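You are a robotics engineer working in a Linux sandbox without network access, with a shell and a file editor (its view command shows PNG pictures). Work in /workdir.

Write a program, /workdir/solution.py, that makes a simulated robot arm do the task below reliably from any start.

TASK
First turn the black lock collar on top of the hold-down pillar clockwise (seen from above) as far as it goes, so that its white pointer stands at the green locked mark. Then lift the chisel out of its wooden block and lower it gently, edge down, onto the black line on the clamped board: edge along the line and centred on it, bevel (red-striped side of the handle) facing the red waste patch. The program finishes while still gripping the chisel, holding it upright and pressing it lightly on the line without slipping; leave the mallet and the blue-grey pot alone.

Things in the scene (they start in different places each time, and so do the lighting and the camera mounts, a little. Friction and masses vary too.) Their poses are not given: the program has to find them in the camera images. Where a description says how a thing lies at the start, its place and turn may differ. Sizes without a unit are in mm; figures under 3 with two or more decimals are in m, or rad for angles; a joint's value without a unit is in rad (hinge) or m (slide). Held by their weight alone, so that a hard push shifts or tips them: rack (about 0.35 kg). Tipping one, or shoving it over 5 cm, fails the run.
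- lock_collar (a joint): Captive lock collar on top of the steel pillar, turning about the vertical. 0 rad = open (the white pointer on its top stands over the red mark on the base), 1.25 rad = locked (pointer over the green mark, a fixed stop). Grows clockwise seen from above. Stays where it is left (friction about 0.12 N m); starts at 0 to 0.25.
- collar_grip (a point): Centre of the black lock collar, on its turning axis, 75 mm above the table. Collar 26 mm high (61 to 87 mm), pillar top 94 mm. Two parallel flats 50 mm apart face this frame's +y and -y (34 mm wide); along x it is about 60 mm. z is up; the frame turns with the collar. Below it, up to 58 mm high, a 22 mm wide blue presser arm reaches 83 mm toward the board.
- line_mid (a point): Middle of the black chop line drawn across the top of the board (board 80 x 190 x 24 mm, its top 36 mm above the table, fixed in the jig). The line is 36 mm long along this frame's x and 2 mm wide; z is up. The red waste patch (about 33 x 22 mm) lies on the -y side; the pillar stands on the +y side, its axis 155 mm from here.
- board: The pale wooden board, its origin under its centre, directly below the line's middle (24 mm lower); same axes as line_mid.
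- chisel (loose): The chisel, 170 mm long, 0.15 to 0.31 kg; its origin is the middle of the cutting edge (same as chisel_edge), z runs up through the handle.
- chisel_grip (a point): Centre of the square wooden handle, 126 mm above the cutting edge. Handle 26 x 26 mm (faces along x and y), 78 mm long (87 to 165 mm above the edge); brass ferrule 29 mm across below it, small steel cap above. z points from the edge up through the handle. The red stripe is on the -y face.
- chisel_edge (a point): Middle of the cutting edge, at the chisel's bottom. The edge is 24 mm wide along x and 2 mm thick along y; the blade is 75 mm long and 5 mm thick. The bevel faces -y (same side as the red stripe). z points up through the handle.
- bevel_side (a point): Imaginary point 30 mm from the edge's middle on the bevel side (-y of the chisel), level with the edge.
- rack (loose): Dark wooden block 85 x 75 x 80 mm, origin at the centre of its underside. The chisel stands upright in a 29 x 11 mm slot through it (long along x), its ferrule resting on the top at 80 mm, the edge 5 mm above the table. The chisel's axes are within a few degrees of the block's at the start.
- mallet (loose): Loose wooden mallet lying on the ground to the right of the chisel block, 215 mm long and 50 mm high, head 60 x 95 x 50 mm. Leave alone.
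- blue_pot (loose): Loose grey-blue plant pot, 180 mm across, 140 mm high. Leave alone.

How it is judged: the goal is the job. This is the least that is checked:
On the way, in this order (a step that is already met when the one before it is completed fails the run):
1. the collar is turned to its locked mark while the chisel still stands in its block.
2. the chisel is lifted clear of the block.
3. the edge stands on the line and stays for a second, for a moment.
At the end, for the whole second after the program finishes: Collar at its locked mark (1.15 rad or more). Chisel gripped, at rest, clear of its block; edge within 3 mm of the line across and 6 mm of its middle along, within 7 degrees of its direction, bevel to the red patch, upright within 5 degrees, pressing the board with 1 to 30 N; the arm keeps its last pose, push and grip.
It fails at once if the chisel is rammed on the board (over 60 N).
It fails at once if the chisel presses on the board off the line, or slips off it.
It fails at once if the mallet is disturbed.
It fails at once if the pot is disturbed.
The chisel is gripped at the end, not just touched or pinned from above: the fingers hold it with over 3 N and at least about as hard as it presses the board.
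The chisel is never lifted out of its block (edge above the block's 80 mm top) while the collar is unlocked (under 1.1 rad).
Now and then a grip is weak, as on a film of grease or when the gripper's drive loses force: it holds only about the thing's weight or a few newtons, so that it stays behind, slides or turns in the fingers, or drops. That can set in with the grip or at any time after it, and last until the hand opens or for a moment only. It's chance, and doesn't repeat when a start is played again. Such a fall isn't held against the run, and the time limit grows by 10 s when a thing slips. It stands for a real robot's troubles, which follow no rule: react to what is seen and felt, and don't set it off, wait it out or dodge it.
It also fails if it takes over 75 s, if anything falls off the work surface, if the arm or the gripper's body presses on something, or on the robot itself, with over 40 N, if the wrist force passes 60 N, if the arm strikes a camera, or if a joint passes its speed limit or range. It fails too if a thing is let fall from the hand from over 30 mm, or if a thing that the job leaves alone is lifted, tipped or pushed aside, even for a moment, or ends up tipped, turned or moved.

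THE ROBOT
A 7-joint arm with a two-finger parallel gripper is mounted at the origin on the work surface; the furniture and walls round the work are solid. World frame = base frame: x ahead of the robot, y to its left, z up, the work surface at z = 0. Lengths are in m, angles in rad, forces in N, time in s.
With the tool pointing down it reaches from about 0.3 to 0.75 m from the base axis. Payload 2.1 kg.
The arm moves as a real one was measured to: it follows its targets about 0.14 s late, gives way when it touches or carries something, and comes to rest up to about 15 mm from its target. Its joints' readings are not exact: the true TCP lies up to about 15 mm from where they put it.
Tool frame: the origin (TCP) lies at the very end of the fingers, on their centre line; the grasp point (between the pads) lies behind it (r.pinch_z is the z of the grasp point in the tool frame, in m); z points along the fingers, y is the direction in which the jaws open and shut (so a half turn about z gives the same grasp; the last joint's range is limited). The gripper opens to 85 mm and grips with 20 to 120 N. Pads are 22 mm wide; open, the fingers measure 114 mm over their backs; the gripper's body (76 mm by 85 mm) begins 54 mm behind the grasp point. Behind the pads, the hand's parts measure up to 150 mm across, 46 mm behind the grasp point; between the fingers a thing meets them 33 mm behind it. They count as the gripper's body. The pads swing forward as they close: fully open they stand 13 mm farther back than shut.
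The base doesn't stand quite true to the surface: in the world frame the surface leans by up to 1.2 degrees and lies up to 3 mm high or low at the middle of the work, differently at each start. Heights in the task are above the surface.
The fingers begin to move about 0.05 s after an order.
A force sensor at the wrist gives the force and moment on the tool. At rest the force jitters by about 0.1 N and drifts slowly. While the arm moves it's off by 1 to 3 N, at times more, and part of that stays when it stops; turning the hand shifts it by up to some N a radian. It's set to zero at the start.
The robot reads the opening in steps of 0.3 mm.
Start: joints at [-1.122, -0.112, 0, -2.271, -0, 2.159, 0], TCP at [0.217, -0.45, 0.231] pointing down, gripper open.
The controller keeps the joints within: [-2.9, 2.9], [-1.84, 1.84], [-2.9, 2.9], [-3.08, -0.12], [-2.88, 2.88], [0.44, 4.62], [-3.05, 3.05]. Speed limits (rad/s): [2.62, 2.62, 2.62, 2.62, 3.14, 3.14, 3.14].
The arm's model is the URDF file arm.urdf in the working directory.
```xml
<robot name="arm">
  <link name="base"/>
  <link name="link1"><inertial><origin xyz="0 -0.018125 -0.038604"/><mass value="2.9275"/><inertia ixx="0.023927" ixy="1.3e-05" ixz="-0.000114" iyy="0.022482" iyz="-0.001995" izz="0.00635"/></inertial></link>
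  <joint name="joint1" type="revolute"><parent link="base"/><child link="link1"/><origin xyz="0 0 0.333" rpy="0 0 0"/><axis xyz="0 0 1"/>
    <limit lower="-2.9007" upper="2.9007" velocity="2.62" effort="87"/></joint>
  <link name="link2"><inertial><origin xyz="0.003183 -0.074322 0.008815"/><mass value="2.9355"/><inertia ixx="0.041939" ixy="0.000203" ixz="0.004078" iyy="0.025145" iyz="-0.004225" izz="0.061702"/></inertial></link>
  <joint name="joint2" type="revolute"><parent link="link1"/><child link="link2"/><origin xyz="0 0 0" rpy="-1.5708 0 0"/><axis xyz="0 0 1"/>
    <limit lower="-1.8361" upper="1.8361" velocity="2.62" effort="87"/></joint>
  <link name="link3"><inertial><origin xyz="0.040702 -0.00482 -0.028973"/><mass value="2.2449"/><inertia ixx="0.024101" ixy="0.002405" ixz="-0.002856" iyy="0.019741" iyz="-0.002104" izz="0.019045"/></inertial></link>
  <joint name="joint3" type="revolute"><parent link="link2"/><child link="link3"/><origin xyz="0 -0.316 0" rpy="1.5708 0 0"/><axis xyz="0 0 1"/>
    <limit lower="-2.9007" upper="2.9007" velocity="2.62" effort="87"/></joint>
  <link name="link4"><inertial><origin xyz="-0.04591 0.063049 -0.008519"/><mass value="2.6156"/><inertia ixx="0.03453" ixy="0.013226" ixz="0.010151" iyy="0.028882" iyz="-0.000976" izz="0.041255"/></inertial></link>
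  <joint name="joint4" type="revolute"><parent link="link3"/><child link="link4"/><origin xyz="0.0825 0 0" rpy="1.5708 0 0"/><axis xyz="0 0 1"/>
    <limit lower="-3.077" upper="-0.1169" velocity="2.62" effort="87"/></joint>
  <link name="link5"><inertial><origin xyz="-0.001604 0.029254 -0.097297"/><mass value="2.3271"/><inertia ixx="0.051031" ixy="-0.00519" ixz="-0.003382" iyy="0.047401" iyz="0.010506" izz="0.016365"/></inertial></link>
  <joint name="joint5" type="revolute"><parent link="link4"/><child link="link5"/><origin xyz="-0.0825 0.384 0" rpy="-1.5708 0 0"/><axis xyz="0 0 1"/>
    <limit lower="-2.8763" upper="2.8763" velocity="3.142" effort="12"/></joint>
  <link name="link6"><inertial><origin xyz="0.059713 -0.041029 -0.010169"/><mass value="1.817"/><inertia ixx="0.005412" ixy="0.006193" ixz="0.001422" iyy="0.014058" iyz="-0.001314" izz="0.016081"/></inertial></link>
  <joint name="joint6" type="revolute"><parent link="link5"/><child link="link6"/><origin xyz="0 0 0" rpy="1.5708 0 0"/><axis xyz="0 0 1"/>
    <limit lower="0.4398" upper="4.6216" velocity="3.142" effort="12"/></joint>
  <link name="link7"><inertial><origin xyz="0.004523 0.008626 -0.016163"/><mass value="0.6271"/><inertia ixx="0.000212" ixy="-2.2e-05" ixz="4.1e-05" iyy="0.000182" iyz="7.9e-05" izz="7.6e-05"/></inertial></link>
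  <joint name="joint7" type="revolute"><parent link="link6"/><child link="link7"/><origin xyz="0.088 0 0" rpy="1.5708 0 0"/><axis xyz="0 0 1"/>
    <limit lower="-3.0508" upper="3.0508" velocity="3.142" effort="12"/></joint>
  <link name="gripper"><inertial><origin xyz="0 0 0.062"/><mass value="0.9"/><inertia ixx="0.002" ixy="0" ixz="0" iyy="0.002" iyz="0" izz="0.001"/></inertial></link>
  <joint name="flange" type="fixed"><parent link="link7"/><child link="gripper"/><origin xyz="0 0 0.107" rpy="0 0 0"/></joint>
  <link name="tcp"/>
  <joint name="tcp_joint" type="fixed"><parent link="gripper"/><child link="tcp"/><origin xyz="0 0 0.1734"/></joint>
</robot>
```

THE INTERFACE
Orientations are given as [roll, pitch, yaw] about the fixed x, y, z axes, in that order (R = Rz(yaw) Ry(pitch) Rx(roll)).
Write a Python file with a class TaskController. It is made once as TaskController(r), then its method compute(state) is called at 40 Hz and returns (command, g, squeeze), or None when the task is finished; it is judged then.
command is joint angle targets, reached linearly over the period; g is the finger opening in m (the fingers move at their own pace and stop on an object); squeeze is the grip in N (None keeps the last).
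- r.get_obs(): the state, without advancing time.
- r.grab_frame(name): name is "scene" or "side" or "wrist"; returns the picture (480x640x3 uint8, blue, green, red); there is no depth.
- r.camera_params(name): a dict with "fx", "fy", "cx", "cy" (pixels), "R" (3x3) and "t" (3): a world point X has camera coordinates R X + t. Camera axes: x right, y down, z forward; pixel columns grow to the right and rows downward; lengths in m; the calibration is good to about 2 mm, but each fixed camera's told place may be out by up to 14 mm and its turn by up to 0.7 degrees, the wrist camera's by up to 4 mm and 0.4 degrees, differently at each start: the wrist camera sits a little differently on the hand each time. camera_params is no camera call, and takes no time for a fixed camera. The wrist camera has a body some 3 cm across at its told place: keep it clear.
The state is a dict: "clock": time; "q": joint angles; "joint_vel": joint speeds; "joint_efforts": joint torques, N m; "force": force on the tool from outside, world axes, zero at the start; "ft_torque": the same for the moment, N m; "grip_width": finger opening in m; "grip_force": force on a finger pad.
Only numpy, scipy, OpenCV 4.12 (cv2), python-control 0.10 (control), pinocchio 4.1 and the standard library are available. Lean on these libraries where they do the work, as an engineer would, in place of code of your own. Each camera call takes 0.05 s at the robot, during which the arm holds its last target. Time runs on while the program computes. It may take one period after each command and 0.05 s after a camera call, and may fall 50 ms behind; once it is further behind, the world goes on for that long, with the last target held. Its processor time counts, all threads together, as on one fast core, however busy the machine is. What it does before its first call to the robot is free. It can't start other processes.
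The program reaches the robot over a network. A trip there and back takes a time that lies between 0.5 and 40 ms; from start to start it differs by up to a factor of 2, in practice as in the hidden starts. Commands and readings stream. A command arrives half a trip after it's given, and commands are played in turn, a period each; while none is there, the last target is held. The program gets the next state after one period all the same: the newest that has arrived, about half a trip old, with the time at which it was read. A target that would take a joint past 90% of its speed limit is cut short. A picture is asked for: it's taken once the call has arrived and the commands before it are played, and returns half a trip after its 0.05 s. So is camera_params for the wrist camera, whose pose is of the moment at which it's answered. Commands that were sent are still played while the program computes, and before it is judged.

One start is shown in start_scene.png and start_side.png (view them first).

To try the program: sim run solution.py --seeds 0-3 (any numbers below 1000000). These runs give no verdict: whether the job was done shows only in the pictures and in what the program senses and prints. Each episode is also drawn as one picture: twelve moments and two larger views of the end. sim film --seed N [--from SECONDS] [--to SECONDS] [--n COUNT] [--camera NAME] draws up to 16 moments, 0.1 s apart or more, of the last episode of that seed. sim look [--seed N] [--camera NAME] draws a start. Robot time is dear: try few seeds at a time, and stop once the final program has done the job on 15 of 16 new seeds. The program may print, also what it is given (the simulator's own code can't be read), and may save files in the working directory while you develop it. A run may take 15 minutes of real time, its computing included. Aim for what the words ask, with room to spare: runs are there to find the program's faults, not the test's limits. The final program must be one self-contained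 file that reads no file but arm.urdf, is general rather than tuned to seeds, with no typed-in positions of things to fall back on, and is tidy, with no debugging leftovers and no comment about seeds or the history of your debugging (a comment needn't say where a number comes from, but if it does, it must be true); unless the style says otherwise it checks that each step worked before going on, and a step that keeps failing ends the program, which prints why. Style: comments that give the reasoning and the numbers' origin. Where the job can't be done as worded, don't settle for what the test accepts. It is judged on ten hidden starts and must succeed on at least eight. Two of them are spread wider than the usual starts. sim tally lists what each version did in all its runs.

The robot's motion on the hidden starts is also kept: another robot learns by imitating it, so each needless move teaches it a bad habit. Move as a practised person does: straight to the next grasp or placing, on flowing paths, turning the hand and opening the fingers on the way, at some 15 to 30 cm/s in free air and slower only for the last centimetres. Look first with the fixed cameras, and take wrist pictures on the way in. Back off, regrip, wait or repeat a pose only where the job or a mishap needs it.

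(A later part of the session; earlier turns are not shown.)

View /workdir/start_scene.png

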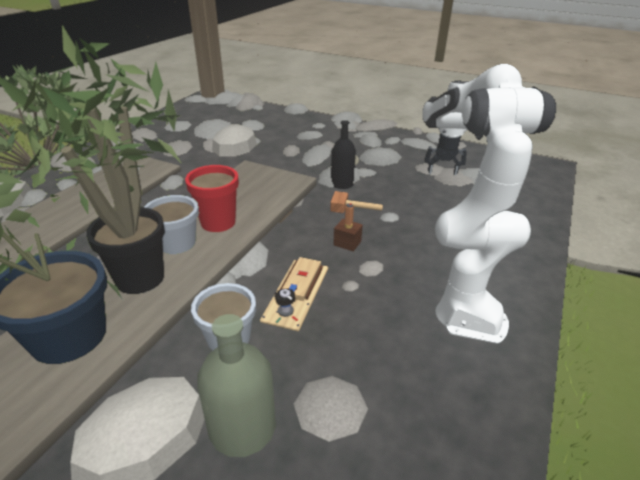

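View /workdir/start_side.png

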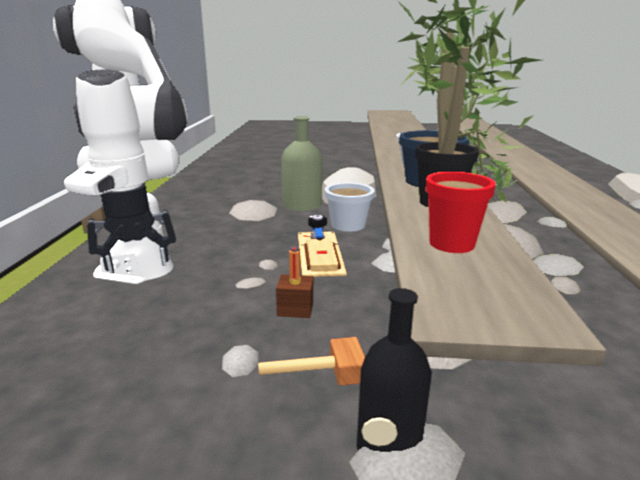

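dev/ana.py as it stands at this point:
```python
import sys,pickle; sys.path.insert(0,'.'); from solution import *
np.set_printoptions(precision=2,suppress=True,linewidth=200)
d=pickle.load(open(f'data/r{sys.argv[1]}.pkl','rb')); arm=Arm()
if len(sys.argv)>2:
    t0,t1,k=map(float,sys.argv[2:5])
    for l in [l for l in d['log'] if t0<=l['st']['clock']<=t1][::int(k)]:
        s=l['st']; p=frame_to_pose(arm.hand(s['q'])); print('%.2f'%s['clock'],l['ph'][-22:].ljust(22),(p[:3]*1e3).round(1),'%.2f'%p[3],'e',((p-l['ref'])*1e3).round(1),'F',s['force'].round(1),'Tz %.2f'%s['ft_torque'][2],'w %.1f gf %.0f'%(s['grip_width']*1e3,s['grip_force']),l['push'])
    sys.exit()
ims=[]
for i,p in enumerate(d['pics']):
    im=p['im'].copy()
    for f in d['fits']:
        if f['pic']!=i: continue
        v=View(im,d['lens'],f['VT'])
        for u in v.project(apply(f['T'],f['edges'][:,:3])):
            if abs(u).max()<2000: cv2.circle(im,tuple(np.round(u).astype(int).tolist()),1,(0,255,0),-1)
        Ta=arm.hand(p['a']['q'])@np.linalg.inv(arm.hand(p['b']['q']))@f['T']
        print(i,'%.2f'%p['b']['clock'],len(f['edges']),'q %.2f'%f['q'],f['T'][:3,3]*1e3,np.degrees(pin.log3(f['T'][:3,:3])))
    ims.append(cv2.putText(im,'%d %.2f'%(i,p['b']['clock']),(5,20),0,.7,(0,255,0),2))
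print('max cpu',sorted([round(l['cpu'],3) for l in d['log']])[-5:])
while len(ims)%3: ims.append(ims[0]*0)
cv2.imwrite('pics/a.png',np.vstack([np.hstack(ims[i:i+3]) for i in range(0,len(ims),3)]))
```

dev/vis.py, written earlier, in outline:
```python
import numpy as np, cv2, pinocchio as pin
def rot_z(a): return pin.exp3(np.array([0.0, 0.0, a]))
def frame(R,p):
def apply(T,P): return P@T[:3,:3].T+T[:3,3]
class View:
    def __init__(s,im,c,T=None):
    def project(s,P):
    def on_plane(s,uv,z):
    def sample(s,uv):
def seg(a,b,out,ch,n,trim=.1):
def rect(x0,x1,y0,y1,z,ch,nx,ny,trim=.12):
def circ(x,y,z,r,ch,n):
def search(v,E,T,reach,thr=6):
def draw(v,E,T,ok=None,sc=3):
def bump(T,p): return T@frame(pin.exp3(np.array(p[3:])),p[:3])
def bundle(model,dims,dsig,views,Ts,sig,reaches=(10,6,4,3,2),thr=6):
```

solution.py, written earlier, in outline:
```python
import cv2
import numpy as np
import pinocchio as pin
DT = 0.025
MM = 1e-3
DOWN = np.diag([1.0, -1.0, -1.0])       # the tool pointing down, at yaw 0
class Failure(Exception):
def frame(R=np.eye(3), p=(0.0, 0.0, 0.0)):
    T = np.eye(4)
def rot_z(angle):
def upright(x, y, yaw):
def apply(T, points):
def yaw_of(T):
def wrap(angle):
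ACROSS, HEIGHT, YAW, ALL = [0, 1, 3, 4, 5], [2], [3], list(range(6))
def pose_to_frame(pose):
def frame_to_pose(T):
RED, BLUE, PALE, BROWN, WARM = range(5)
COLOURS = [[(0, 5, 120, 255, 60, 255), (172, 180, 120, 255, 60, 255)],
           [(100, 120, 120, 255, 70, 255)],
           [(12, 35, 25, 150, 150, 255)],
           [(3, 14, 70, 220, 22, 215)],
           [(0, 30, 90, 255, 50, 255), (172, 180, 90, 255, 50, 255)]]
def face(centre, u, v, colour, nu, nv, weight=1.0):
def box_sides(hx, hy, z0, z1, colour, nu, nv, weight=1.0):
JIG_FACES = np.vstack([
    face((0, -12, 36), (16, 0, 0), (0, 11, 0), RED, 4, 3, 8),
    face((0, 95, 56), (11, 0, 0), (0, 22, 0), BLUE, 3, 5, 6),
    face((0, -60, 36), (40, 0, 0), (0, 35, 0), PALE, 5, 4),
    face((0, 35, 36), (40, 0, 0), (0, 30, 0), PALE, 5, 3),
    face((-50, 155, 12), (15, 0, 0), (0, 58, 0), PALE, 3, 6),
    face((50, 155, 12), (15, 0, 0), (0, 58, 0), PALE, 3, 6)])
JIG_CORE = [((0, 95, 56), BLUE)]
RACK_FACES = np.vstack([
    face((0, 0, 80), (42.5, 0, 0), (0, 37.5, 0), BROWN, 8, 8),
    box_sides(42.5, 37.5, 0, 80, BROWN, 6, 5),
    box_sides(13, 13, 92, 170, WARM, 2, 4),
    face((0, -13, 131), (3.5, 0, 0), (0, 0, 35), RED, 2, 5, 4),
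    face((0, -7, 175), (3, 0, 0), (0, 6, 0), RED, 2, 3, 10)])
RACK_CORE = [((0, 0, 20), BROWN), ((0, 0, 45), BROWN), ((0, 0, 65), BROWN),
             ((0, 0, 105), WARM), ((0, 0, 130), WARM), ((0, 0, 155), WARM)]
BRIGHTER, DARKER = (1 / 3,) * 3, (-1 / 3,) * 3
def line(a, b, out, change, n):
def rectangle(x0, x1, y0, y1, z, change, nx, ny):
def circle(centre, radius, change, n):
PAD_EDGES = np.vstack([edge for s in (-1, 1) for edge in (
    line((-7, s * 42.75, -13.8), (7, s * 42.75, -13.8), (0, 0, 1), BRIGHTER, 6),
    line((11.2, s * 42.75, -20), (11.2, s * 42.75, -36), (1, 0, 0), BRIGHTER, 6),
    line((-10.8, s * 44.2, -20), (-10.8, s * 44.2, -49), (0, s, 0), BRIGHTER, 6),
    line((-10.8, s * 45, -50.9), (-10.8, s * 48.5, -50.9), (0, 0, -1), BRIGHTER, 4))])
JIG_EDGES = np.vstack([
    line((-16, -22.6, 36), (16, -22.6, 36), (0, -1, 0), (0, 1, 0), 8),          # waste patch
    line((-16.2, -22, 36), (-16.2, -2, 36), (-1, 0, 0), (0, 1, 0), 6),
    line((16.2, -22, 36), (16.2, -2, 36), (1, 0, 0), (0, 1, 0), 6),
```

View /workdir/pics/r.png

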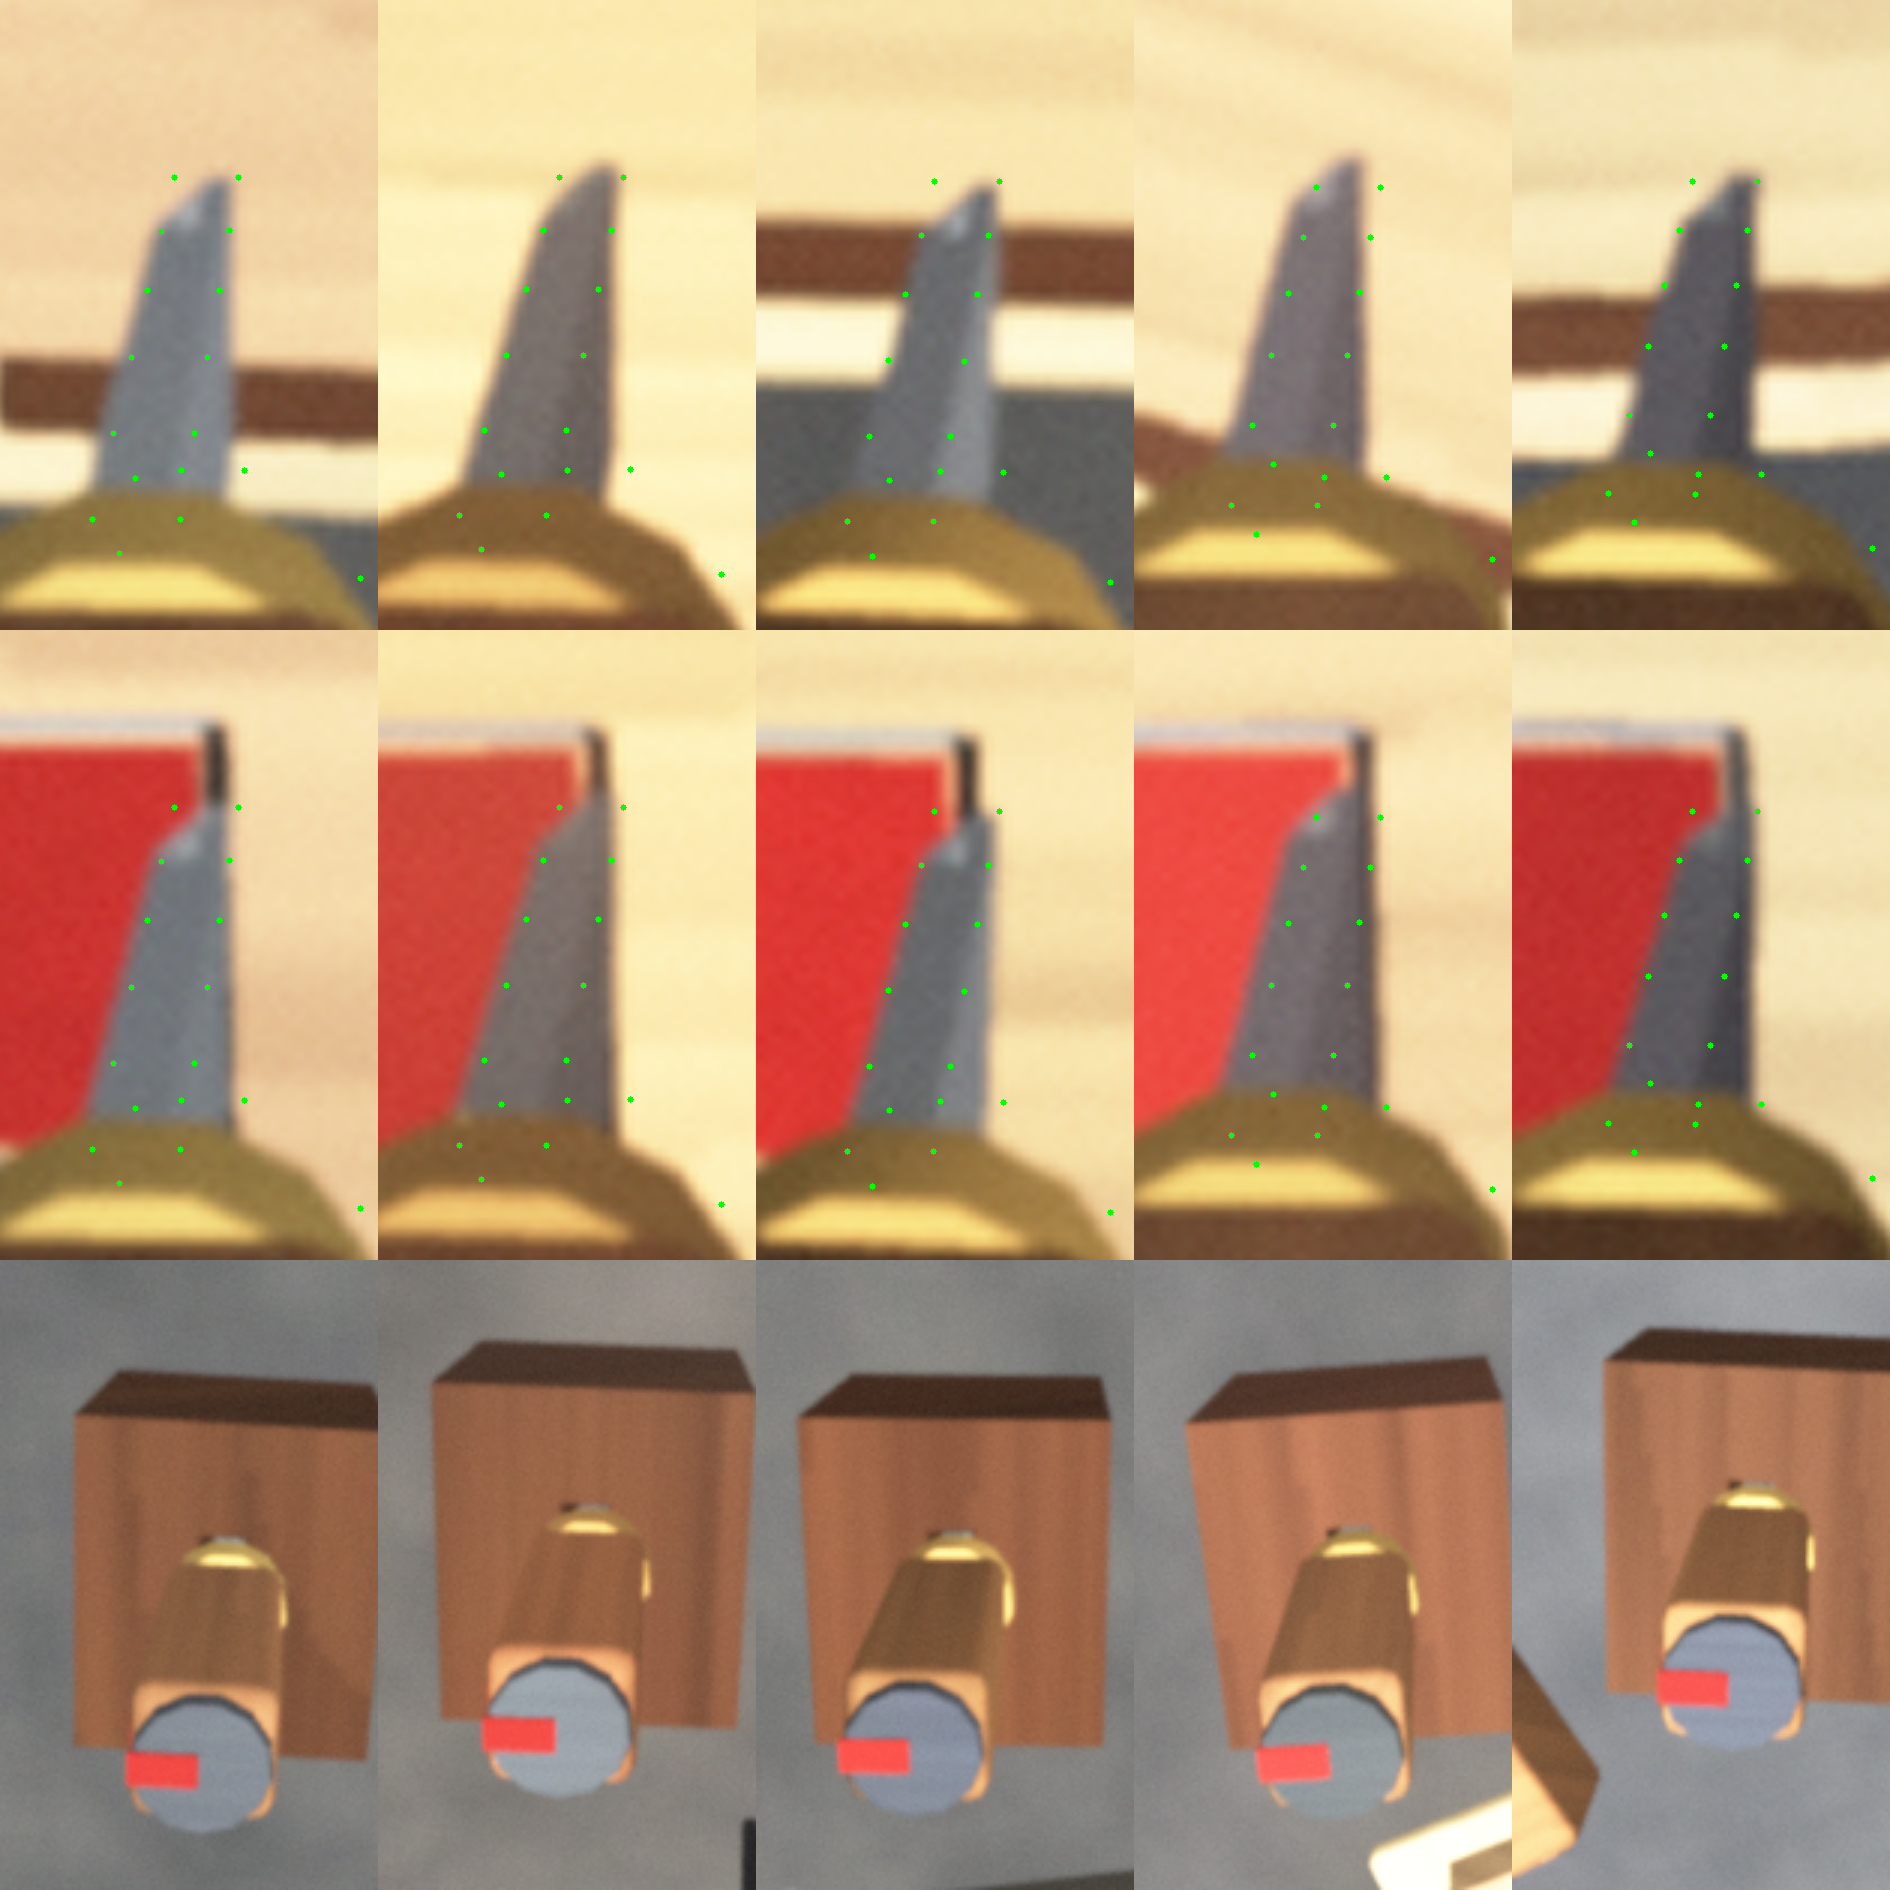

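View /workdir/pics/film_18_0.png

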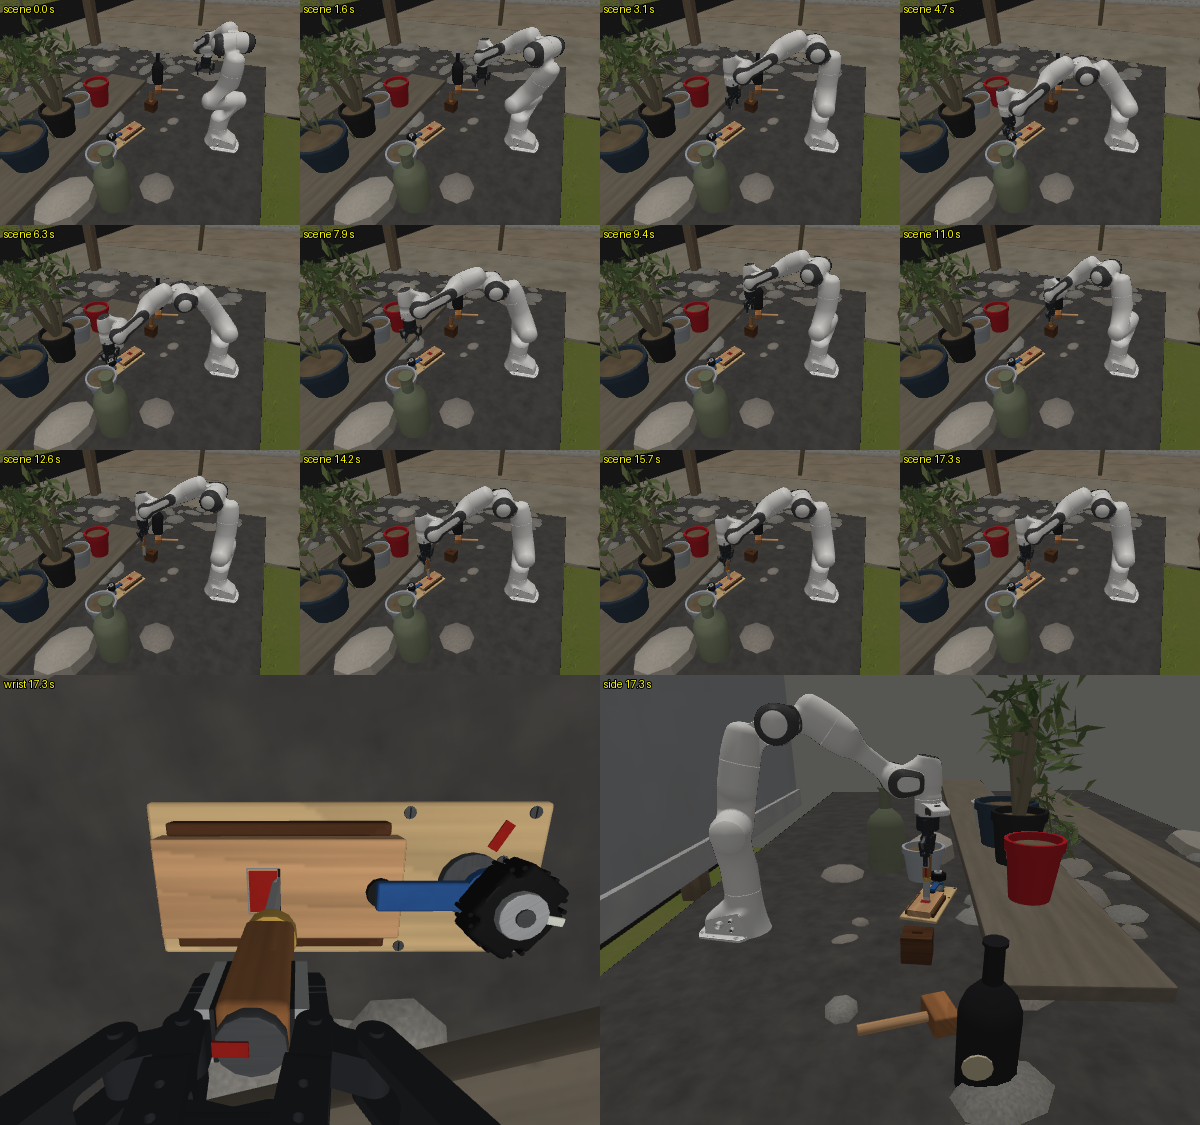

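```bash
cd /workdir; python3 dev/ana.py 4 11.05 11.45 1 | cut -c1-5,28-; cat > dev/gf.py <<'E'
import sys,pickle; import numpy as np
for s in sys.argv[1:]:
    d=pickle.load(open(f'data/r{s}.pkl','rb')); o=[];last=None
    for l in d['log']:
        if l['g']>0: last=None; continue
        v=(round(l['st']['grip_width']*1e3,1),round(l['st']['grip_force']))
        if (last is None and v[1]>0) or (last and (abs(v[0]-last[0])>.35 or abs(v[1]-last[1])>4)): o.append('%.2f:%.1f/%d'%(l['st']['clock'],*v)); last=v
    print(s,' '.join(o))
E
python3 dev/gf.py 0 1 2 3 4 5
cat > dev/cal2.py <<'E'
import sys,pickle; sys.path.insert(0,'dev');sys.path.insert(0,'.'); import solution as S; from vis import *
np.set_printoptions(precision=2,suppress=True,linewidth=160)
V=[];Ts=[];G=(1/3,)*3
for s in (0,1,2,3,4,5):
    d=pickle.load(open(f'data/r{s}.pkl','rb'))
    for i in ((10,11) if s!=3 else (14,16)):
        V.append(View(d['pics'][i]['im'],d['lens'],d['mount']@d['held'])); Ts.append(np.eye(4))
def arc(z,r,a0,a1,ch,n):
    a=np.radians(np.linspace(a0,a1,n)); o=np.c_[np.cos(a),np.sin(a),0*a]
    return np.c_[(o*r+[0,0,z])*1e-3,np.c_[-o[:,1],o[:,0],0*a],o,np.tile(ch,(n,1))]
def model(d):
    l0,l1,back,fr,fz,hz,mw,m1,mz,cr,tz=d
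    return np.vstack([seg((-12,l0,15),(-12,l1,60),(0,-1,0),(0,0,1),8),seg((-11,back,0),(9,back,0),(0,1,0),(0,0,1),8),
      arc(fz,fr,140,220,(0,0,1),8),seg((-13,-5,hz),(-13,5,hz),(0,0,-1),(0,0,1),6),
      rect(-mw,mw,-13,m1,mz,(0,1,-1),5,8,.15)[5:],arc(170,cr,135,225,(-1/3,)*3,8),seg((-13,-8,tz),(-13,8,tz),(0,0,-1),(0,0,-1),6)])
d0=[-2.8,-3,1.5,14.5,75,87,3.2,-.8,170.3,12.3,164]
dims,Ts,P,obs=bundle(model,d0,[1,1,1,.1,4,4,.3,.5,.1,.3,2],V,Ts,[.0007,.0007,.001,.005,.005,.01],(5,4,3,2))
print(np.c_[P[:,:3]*1e3,np.degrees(P[:,3:])])
cv2.imwrite('pics/r.png',np.hstack([draw(V[k],model(dims),Ts[k],obs[k][2],4)[760:1760,880:1280] for k in (0,2,6,8,11)]))
E
OMP_NUM_THREADS=1 python3 dev/cal2.py
```

View /workdir/pics/r.png

```text
11.07  [ 502.  -200.8  231.5] 1.08 e [-0.2  0.1 -0.8  1.3 -0.7  0.5] F [ 0.4  0.6 -0.9] Tz 0.01 w 26.1 gf 58 0.0
11.09  [ 502.1 -200.4  233.8] 1.08 e [-0.2  0.  -0.7  1.4 -0.8  0.4] F [ 0.6 -0.6 -1.4] Tz 0.01 w 26.1 gf 58 0.0
11.12  [ 502.3 -199.8  235.9] 1.07 e [-0.2  0.  -0.6  1.1 -0.9  0.3] F [-0.2 -0.9 -1.3] Tz 0.01 w 26.1 gf 58 0.0
11.14  [ 502.5 -198.8  237.5] 1.07 e [-0.2  0.  -0.5  0.6 -1.   0.3] F [ 0.8 -0.7 -1.5] Tz 0.00 w 26.1 gf 58 0.0
11.17  [ 502.8 -197.5  238.7] 1.06 e [-0.2  0.  -0.5  0.1 -1.   0.4] F [ 0.8 -1.4 -1.5] Tz -0.00 w 25.3 gf 64 0.0
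11.19  [ 503.1 -195.8  239.5] 1.05 e [-0.2  0.  -0.5 -0.4 -1.1  0.4] F [ 0.2 -1.7 -2.3] Tz 0.01 w 25.3 gf 64 0.0
11.22  [ 503.5 -193.8  240.1] 1.04 e [-0.2 -0.  -0.4 -0.8 -1.2  0.5] F [-0.2 -0.7 -2.1] Tz 0.00 w 25.3 gf 62 0.0
11.24  [ 504.  -191.5  240.5] 1.02 e [-0.2 -0.1 -0.4 -1.1 -1.3  0.8] F [-0.7 -1.2 -2.1] Tz -0.00 w 25.6 gf 33 0.0
11.27  [ 504.6 -188.8  240.8] 1.00 e [-0.1 -0.2 -0.3 -1.4 -1.4  0.9] F [ 0.3 -1.  -1.6] Tz 0.01 w 25.9 gf 26 0.0
11.29  [ 505.5 -185.7  240.9] 0.98 e [ 0.1 -0.4 -0.1 -1.7 -1.7  0.7] F [ 0.2 -1.  -2.4] Tz 0.01 w 25.9 gf 24 0.0
11.32  [ 506.2 -182.3  240.9] 0.96 e [ 0.2 -0.5 -0.2 -1.8 -1.9  0.8] F [-0.1 -0.8 -3.9] Tz -0.01 w 25.3 gf 63 0.0
11.34  [ 507.  -178.5  240.8] 0.94 e [ 0.2 -0.7 -0.3 -1.8 -2.1  1. ] F [-1.4 -0.8 -3.8] Tz 0.01 w 25.3 gf 63 0.0
11.37  [ 507.9 -174.4  240.7] 0.91 e [ 0.2 -0.8 -0.4 -1.8 -2.3  1.3] F [-1.5 -0.4 -3.3] Tz 0.00 w 25.3 gf 63 0.0
11.39  [ 508.7 -169.9  240.6] 0.88 e [ 0.1 -0.9 -0.5 -1.4 -2.6  1.6] F [-0.7 -0.4 -3.9] Tz 0.01 w 25.3 gf 63 0.0
11.42  [ 509.7 -165.2  240.5] 0.85 e [ 0.1 -1.  -0.6 -1.  -2.8  1.9] F [ 0.3 -0.8 -3.6] Tz 0.00 w 25.3 gf 63 0.0
0 5.29:51.7/3 5.32:49.0/65 5.34:48.7/70 11.03:25.3/58
1 5.27:51.7/7 5.29:49.0/64 5.32:48.7/71 11.22:25.6/58
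2 5.28:49.0/63 5.31:48.7/70 11.21:25.9/57
3 5.88:51.7/4 5.91:49.0/63 5.93:48.7/71 12.88:28.1/1 12.91:25.6/57
4 4.74:51.7/11 4.77:48.7/65 4.79:48.7/71 10.02:28.1/2 10.04:26.1/58 11.17:25.3/64 11.24:25.6/33 11.27:25.9/26 11.32:25.3/63
5 4.79:51.7/12 4.82:48.7/66 4.84:48.7/71 10.64:25.6/58
dims [ -3.35  -3.52   1.44  14.46  76.4   90.94   3.18  -0.6  170.35  12.2  162.91] rms 0.3306384450590084
[[ 0.06  0.5   0.79  0.14 -0.14  0.37]
 [ 0.1   0.27  0.85  0.07 -0.15 -0.  ]
 [-0.62  0.36  0.91  0.1   0.36 -0.22]
 [-0.7   0.18  1.01  0.03  0.39 -0.62]
 [ 0.6   0.49  0.43  0.15 -0.2  -0.9 ]
 [ 0.49  0.43  0.78  0.1  -0.24 -0.9 ]
 [ 2.5  -0.37 -1.02 -0.17 -0.51 -1.04]
 [ 2.31 -0.71 -1.22 -0.25 -0.39 -1.02]
 [-1.17  0.58 -0.76  0.06  0.55  0.07]
 [-1.19  0.33 -0.76 -0.03  0.56  0.13]
 [-0.02  0.91  0.38  0.3   0.12  0.02]
 [-0.16  0.66  0.57  0.2   0.15 -0.61]]
```

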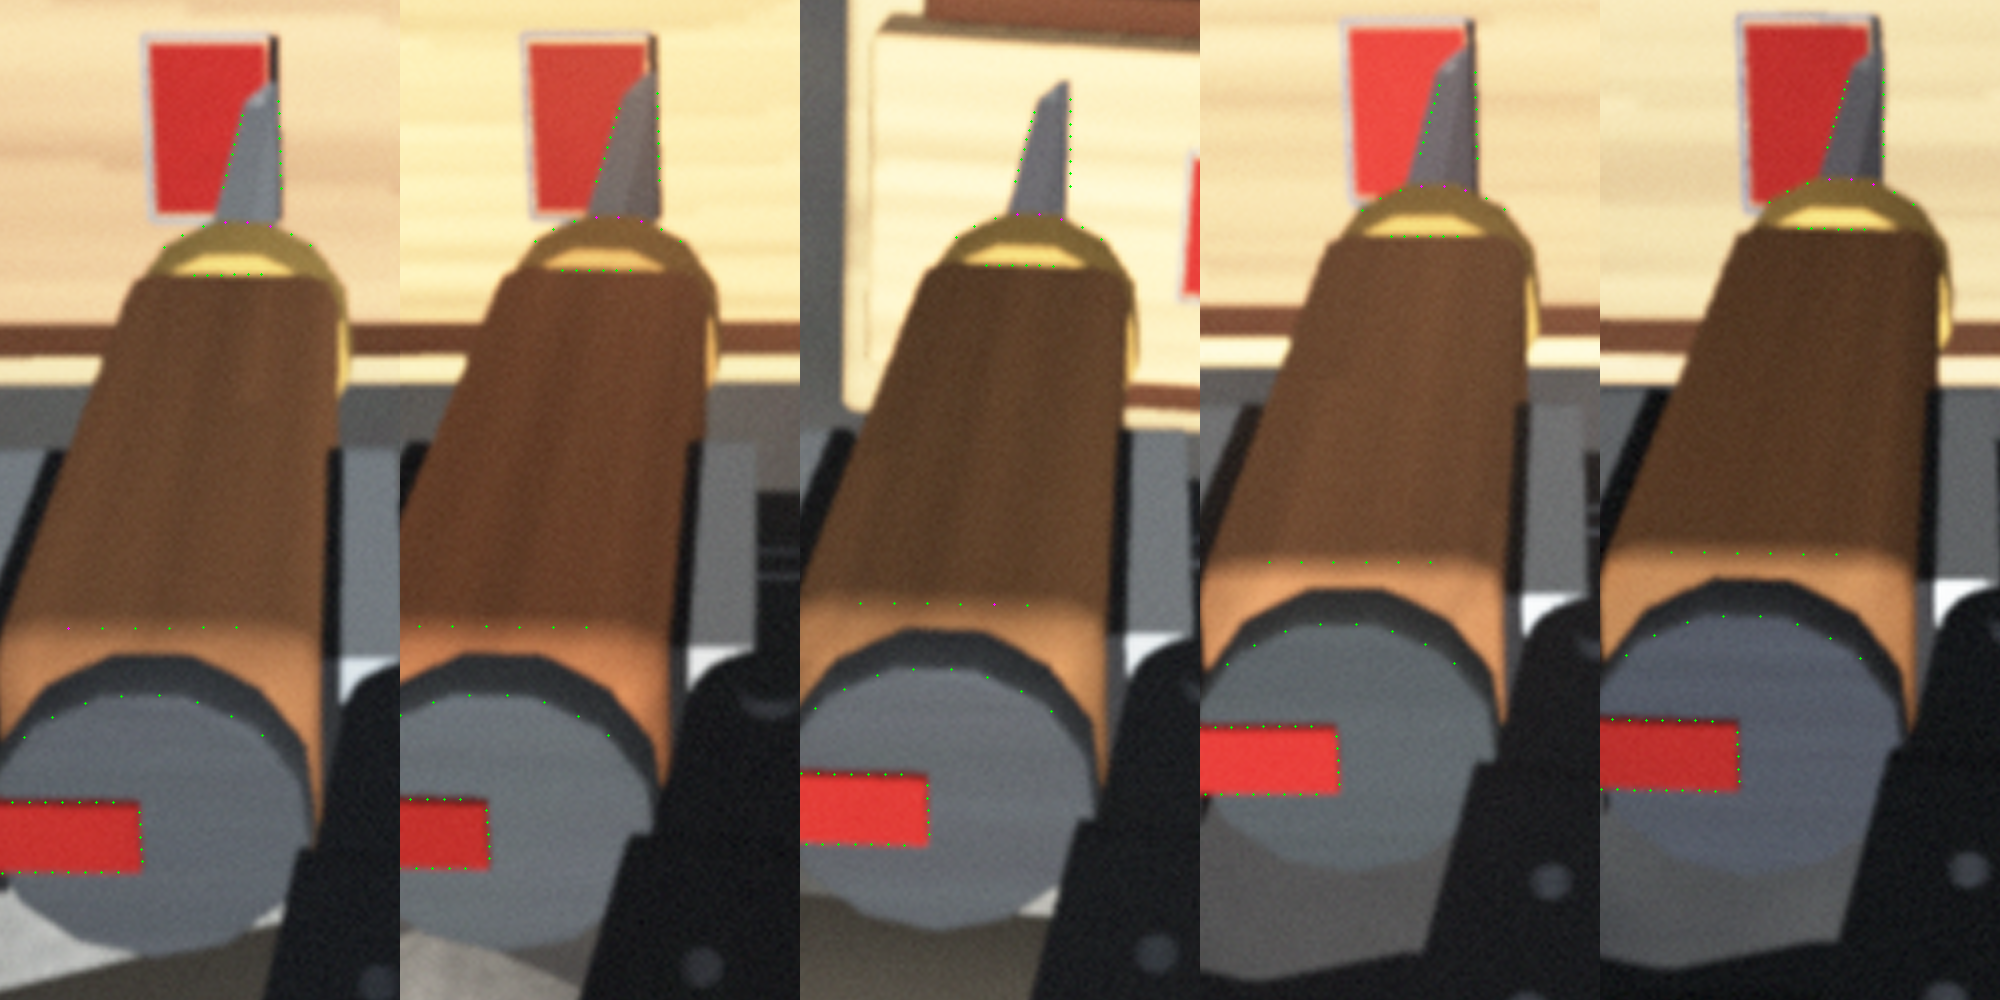

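```bash
cd /workdir; cat > dev/cal3.py <<'E'
import sys,pickle; sys.path.insert(0,'.'); from solution import *
from scipy.optimize import least_squares
np.set_printoptions(precision=2,suppress=True,linewidth=160)
def model(d):
    pw,p0,bw,b0,b1,bz,aw,az,wr,wz,sr,sz=d
    return np.vstack([line((-16,p0,36),(16,p0,36),(0,-1,0),(0,1,0),8),line((-pw,-22,36),(-pw,-2,36),(-1,0,0),(0,1,0),6),line((pw,-22,36),(pw,-2,36),(1,0,0),(0,1,0),6),
    line((-18,.9,36),(18,.9,36),(0,1,0),(0,0,1),10),line((-18,-.9,36),(18,-.9,36),(0,-1,0),(0,0,1),10),rectangle(-bw,bw,b0,b1,bz,(0,0,-1),8,20),
    line((-aw,76,az),(-aw,110,az),(-1,0,0),(-1,0,1),6),line((aw,76,az),(aw,110,az),(1,0,0),(-1,0,1),6),circle((0,155,wz),wr,DARKER,16),circle((0,155,sz),sr,BRIGHTER,8)])
d0=np.array([16.2,-22.6,64.4,-103.7,213.8,12,11,55.3,15.6,92.4,6,94]); obs=[]
for k,s in enumerate((0,1,2,4,5)):
    d=pickle.load(open(f'data/r{s}.pkl','rb'))
    for f in d['fits']:
        if len(f['edges'])==132:
            v=View(d['pics'][f['pic']]['im'],d['lens'],f['VT']); v.gap=(270,280,285,286); obs.append((k,v,f['T'],v.find_edges(model(d0),f['T'],3),f['pic']))
def poses(x): return [o[2]@frame(pin.exp3(p[3:]),p[:3]) for o,p in zip(obs,x[12:].reshape(-1,6))]
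def res(x,show=False):
    E=model(x[:12]); r=[]; Ts=poses(x)
    for (k,v,_,(t,n,f,_s),_p),T in zip(obs,Ts):
        e=((v.project(apply(T,E[:,:3]))-t)*n).sum(1)*f/.4; r.append(e/(1+e*e)**.25)
    if show:
        R=np.array(r)*.4
        for p in (1,2,3,9,10): print(p,np.array([R[[o[4]==p for o in obs]][:,a:b].mean() for a,b in zip([0,8,14,20,30,40,48,56,76,96,102,108,124],[8,14,20,30,40,48,56,76,96,102,108,124,132])]))
    for k in range(5):
        z=np.array([np.r_[T[:2,2]/.001,T[2,3]/.001] for o,T in zip(obs,Ts) if o[0]==k]); r.append((z-z.mean(0)).ravel())
    return np.concatenate(r+[(x[:12]-d0)/np.r_[[3]*11,.2]])
x=np.r_[d0,np.zeros(6*len(obs))]; res(x,True); r=least_squares(res,x,x_scale=np.r_[[1]*12,[.001]*6*len(obs)],max_nfev=12); print(r.x[:12]); res(r.x,True)
for o,T in list(zip(obs,poses(r.x)))[:12]: print(o[0],o[4],(T@[0,0,.036,1])[:3]*1e3,np.degrees(pin.log3(T[:3,:3])),collar_angle(o[1],T))
# cap yaw
def arc(c,r,ch,n,a0,a1):
    a=np.radians(np.linspace(a0,a1,n)); o=np.c_[np.cos(a),np.sin(a),0*a]
    return np.c_[(c+r*o)*MM,np.cross((0,0,1),o),o,np.tile(ch,(n,1))]
M=rectangle(-3.2,3.2,-13,-.7,170.3,(0,1,-1),4,8)
for s in (0,1,2,4,5):
    d=pickle.load(open(f'data/r{s}.pkl','rb'))
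    for f in d['fits']:
        if len(f['edges'])==48:
            v=View(d['pics'][f['pic']]['im'],d['lens'],f['VT']); g=f['T']@frame(p=(0,0,.005)); T,q=v.fit(M,g,[3*MM,3*MM,.5*MM,1e-4,1e-4,.08],(8,4,2)); D=np.linalg.inv(g)@T
            print(s,f['pic'],round(q,2),D[:3,3]*1e3,np.degrees(yaw_of(D)).round(1))
# pot
for i in range(12):
    d=pickle.load(open(f'data/s{i}.pkl','rb')); V=[View(*d[n]) for n in ('scene','side')]; v=V[0]
    places,sc=v.match(JIG_FACES,survey(V,JIG_FACES,JIG_CORE)[:2,3],.024,.002,ys:=np.arange(-.5,.5,.03)); p=apply(upright(*places[sc.argmax()],ys[sc.argmax()]),PILLAR)
    G=np.mgrid[.4:.75:.003,.35:.7:.003,.14:.141].reshape(3,-1).T; a=np.arange(40)*np.pi/20
    im=v.sample(v.project(G[:,None]+.085*np.c_[np.cos(a),np.sin(a),0*a])); c=G[(2*im[...,0]-im[...,2]).sum(1).argmax()]
    print(i,p[:2],c[:2],np.linalg.norm((p-c)[:2]).round(3))
E
OMP_NUM_THREADS=1 python3 dev/cal3.py
```

```text
1 [ 0.05  0.45 -0.31 -0.23 -0.08 -0.11  0.15 -0.35 -0.06 -0.18  0.08  0.03  0.18]
2 [-0.13  0.29 -0.36 -0.08  0.05  0.   -0.01 -0.07  0.02 -0.4   0.07  0.12  0.18]
3 [ 0.    0.    0.    0.    0.    0.   -0.03 -0.01  0.    0.    0.    0.01  0.  ]
9 [ 0.09  0.37 -0.21 -0.21 -0.13 -0.02  0.06 -0.14 -0.04 -0.52  0.85 -0.05 -0.  ]
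10 [-0.07  0.47 -0.11 -0.09 -0.07  0.24  0.17 -0.17 -0.08 -0.92  0.99  0.02 -0.04]
[  16.16  -22.73   65.15 -105.22  215.29    8.72   10.94   49.38   15.54   92.54    5.94   94.05]
1 [ 0.08  0.05  0.08 -0.17 -0.15 -0.22  0.08 -0.12 -0.03  0.56 -0.85 -0.05  0.13]
2 [-0.01 -0.12 -0.06 -0.01 -0.02  0.    0.02 -0.03  0.05  0.51 -1.01  0.01  0.08]
3 [ 0.    0.    0.    0.    0.    0.   -0.01  0.    0.    0.    0.   -0.    0.  ]
9 [ 0.04  0.06 -0.05 -0.12 -0.21  0.07  0.04 -0.02 -0.01  0.06  0.31 -0.05 -0.03]
10 [-0.05  0.09  0.07 -0.03 -0.1   0.04 -0.    0.04 -0.01 -0.34  0.17  0.02 -0.09]
0 1 [580.74 169.47  41.99] [  0.44  -0.35 -14.97] 0.19500000000000048
0 2 [581.01 169.74  41.63] [  0.48  -0.35 -15.03] 0.20000000000000048
0 3 [580.27 169.75  41.42] [  0.47  -0.37 -14.94] None
0 9 [578.7  168.7   40.49] [  0.48  -0.37 -14.9 ] 1.2500000000000016
0 10 [579.17 169.66  41.51] [  0.48  -0.4  -14.85] 1.2500000000000016
0 11 [578.79 169.75  41.49] [  0.47  -0.39 -14.83] 1.2500000000000016
1 1 [495.23 219.61  37.35] [-0.06  0.38 17.13] 0.07000000000000033
1 2 [495.12 220.62  36.89] [-0.06  0.39 17.15] 0.07500000000000034
1 3 [494.75 220.25  36.9 ] [-0.06  0.36 17.28] None
1 9 [493.03 217.56  36.39] [-0.07  0.35 17.23] 1.2550000000000014
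1 10 [493.41 218.76  37.01] [-0.07  0.33 17.28] 1.2500000000000016
1 11 [492.91 218.93  36.88] [-0.04  0.32 17.24] 1.2500000000000016
0 4 1.0 [0.01 0.01 0.03] -0.2
0 5 1.0 [0.08 0.17 0.02] -0.0
1 4 1.0 [1.33 0.21 0.01] 0.0
1 5 1.0 [1.43 0.   0.03] 0.0
2 4 0.88 [ 0.06 -0.2   0.16] 0.4
2 5 1.0 [ 0.17 -0.3   0.2 ] -0.1
4 4 1.0 [ 1.35 -0.12  0.08] -0.4
4 5 1.0 [ 1.14 -0.12  0.2 ] 0.0
5 4 0.96 [ 0.72 -0.47 -0.06] -0.2
5 5 1.0 [ 0.87 -0.5   0.09] -0.4
0 [0.6  0.31] [0.56 0.48] 0.182
1 [0.45 0.37] [0.61 0.5 ] 0.201
2 [0.58 0.32] [0.59 0.5 ] 0.179
3 [0.55 0.2 ] [0.58 0.49] 0.299
4 [0.57 0.15] [0.59 0.49] 0.344
5 [0.53 0.19] [0.61 0.49] 0.311
6 [0.6  0.12] [0.59 0.48] 0.363
7 [0.56 0.35] [0.58 0.52] 0.165
8 [0.47 0.2 ] [0.59 0.45] 0.272
9 [0.48 0.12] [0.58 0.5 ] 0.391
10 [0.56 0.15] [0.59 0.45] 0.301
11 [0.54 0.13] [0.55 0.45] 0.315
```

```bash
cd /workdir; sed -i 's/r.append(e\/(1+e\*e)\*\*.25)/e[96:108]=0; r.append(e\/(1+e*e)**.25)/; /^# cap yaw/,$d' dev/cal3.py; OMP_NUM_THREADS=1 python3 dev/cal3.py | tail -18
python3 - <<'E'
s=open('dev/cal2.py').read()
s=s.replace("cr,tz=d","cr,tz=d").replace("seg((-13,-8,tz),(-13,8,tz),(0,0,-1),(0,0,-1),6)","seg((-12,-3,tz+11),(-12,0,tz),(0,-1,0),(0,0,1),4,.15)").replace("12.3,164]","12.3,3]").replace("(0,1,2,3,4,5)","(0,1,2,4,5)").replace("(0,2,6,8,11)","(0,2,4,6,9)").replace("[.0007,.0007,.001,.005,.005,.01]","[.001,.0003,.0007,.003,.005,.01]")
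open('dev/cal2.py','w').write(s)
E
OMP_NUM_THREADS=1 python3 dev/cal2.py
```

```text
[  16.17  -22.72   65.17 -105.12  215.38    8.73   11.     55.3    15.54   92.49    5.94   94.03]
1 [ 0.06  0.1   0.05 -0.16 -0.16 -0.24  0.05 -0.05 -0.05  0.    0.   -0.02  0.15]
2 [-0.01 -0.06 -0.08 -0.01 -0.02  0.    0.01  0.01  0.03  0.    0.    0.    0.07]
3 [ 0.    0.    0.    0.    0.    0.   -0.01  0.    0.    0.    0.   -0.    0.  ]
9 [ 0.04  0.05 -0.   -0.12 -0.21  0.05  0.04 -0.01  0.02  0.    0.   -0.05 -0.03]
10 [-0.04  0.03  0.12 -0.04 -0.1   0.05  0.01  0.   -0.    0.    0.    0.02 -0.09]
0 1 [580.73 169.47  41.9 ] [  0.39  -0.35 -14.96] 0.20000000000000048
0 2 [580.99 169.71  41.57] [  0.43  -0.34 -15.03] 0.2100000000000005
0 3 [580.27 169.68  41.45] [  0.42  -0.36 -14.94] None
0 9 [578.7  168.68  40.6 ] [  0.43  -0.35 -14.91] 1.2500000000000016
0 10 [579.22 169.66  41.62] [  0.42  -0.38 -14.87] 1.2500000000000016
0 11 [578.83 169.74  41.58] [  0.42  -0.37 -14.84] 1.2500000000000016
1 1 [495.21 219.59  37.24] [-0.11  0.34 17.16] 0.07500000000000034
1 2 [495.11 220.59  36.85] [-0.11  0.38 17.14] 0.08000000000000035
1 3 [494.79 220.19  36.98] [-0.11  0.33 17.28] None
1 9 [493.06 217.54  36.58] [-0.13  0.32 17.2 ] 1.2550000000000014
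1 10 [493.45 218.77  37.17] [-0.12  0.31 17.26] 1.2500000000000016
1 11 [492.96 218.95  37.06] [-0.1   0.3  17.23] 1.2450000000000014
dims [ -3.19  -3.38   1.86  14.45  75.54  90.46   3.19  -0.59 170.36  12.22  -1.94] rms 0.27606931469367846
[[ 0.57  0.13  0.46  0.04 -0.22  0.28]
 [ 0.65 -0.04  0.55 -0.02 -0.25  0.09]
 [-0.3  -0.03  0.49  0.    0.38 -0.43]
 [-0.28 -0.17  0.64 -0.06  0.35 -0.61]
 [ 1.02  0.1   0.14  0.04 -0.26 -1.  ]
 [ 0.96  0.07  0.33  0.02 -0.28 -0.9 ]
 [-0.82  0.11 -1.06 -0.08  0.51  0.04]
 [-0.96 -0.07 -1.11 -0.14  0.57  0.22]
 [ 0.37  0.46  0.14  0.16  0.06 -0.31]
 [ 0.24  0.25  0.33  0.08  0.07 -0.68]]
```

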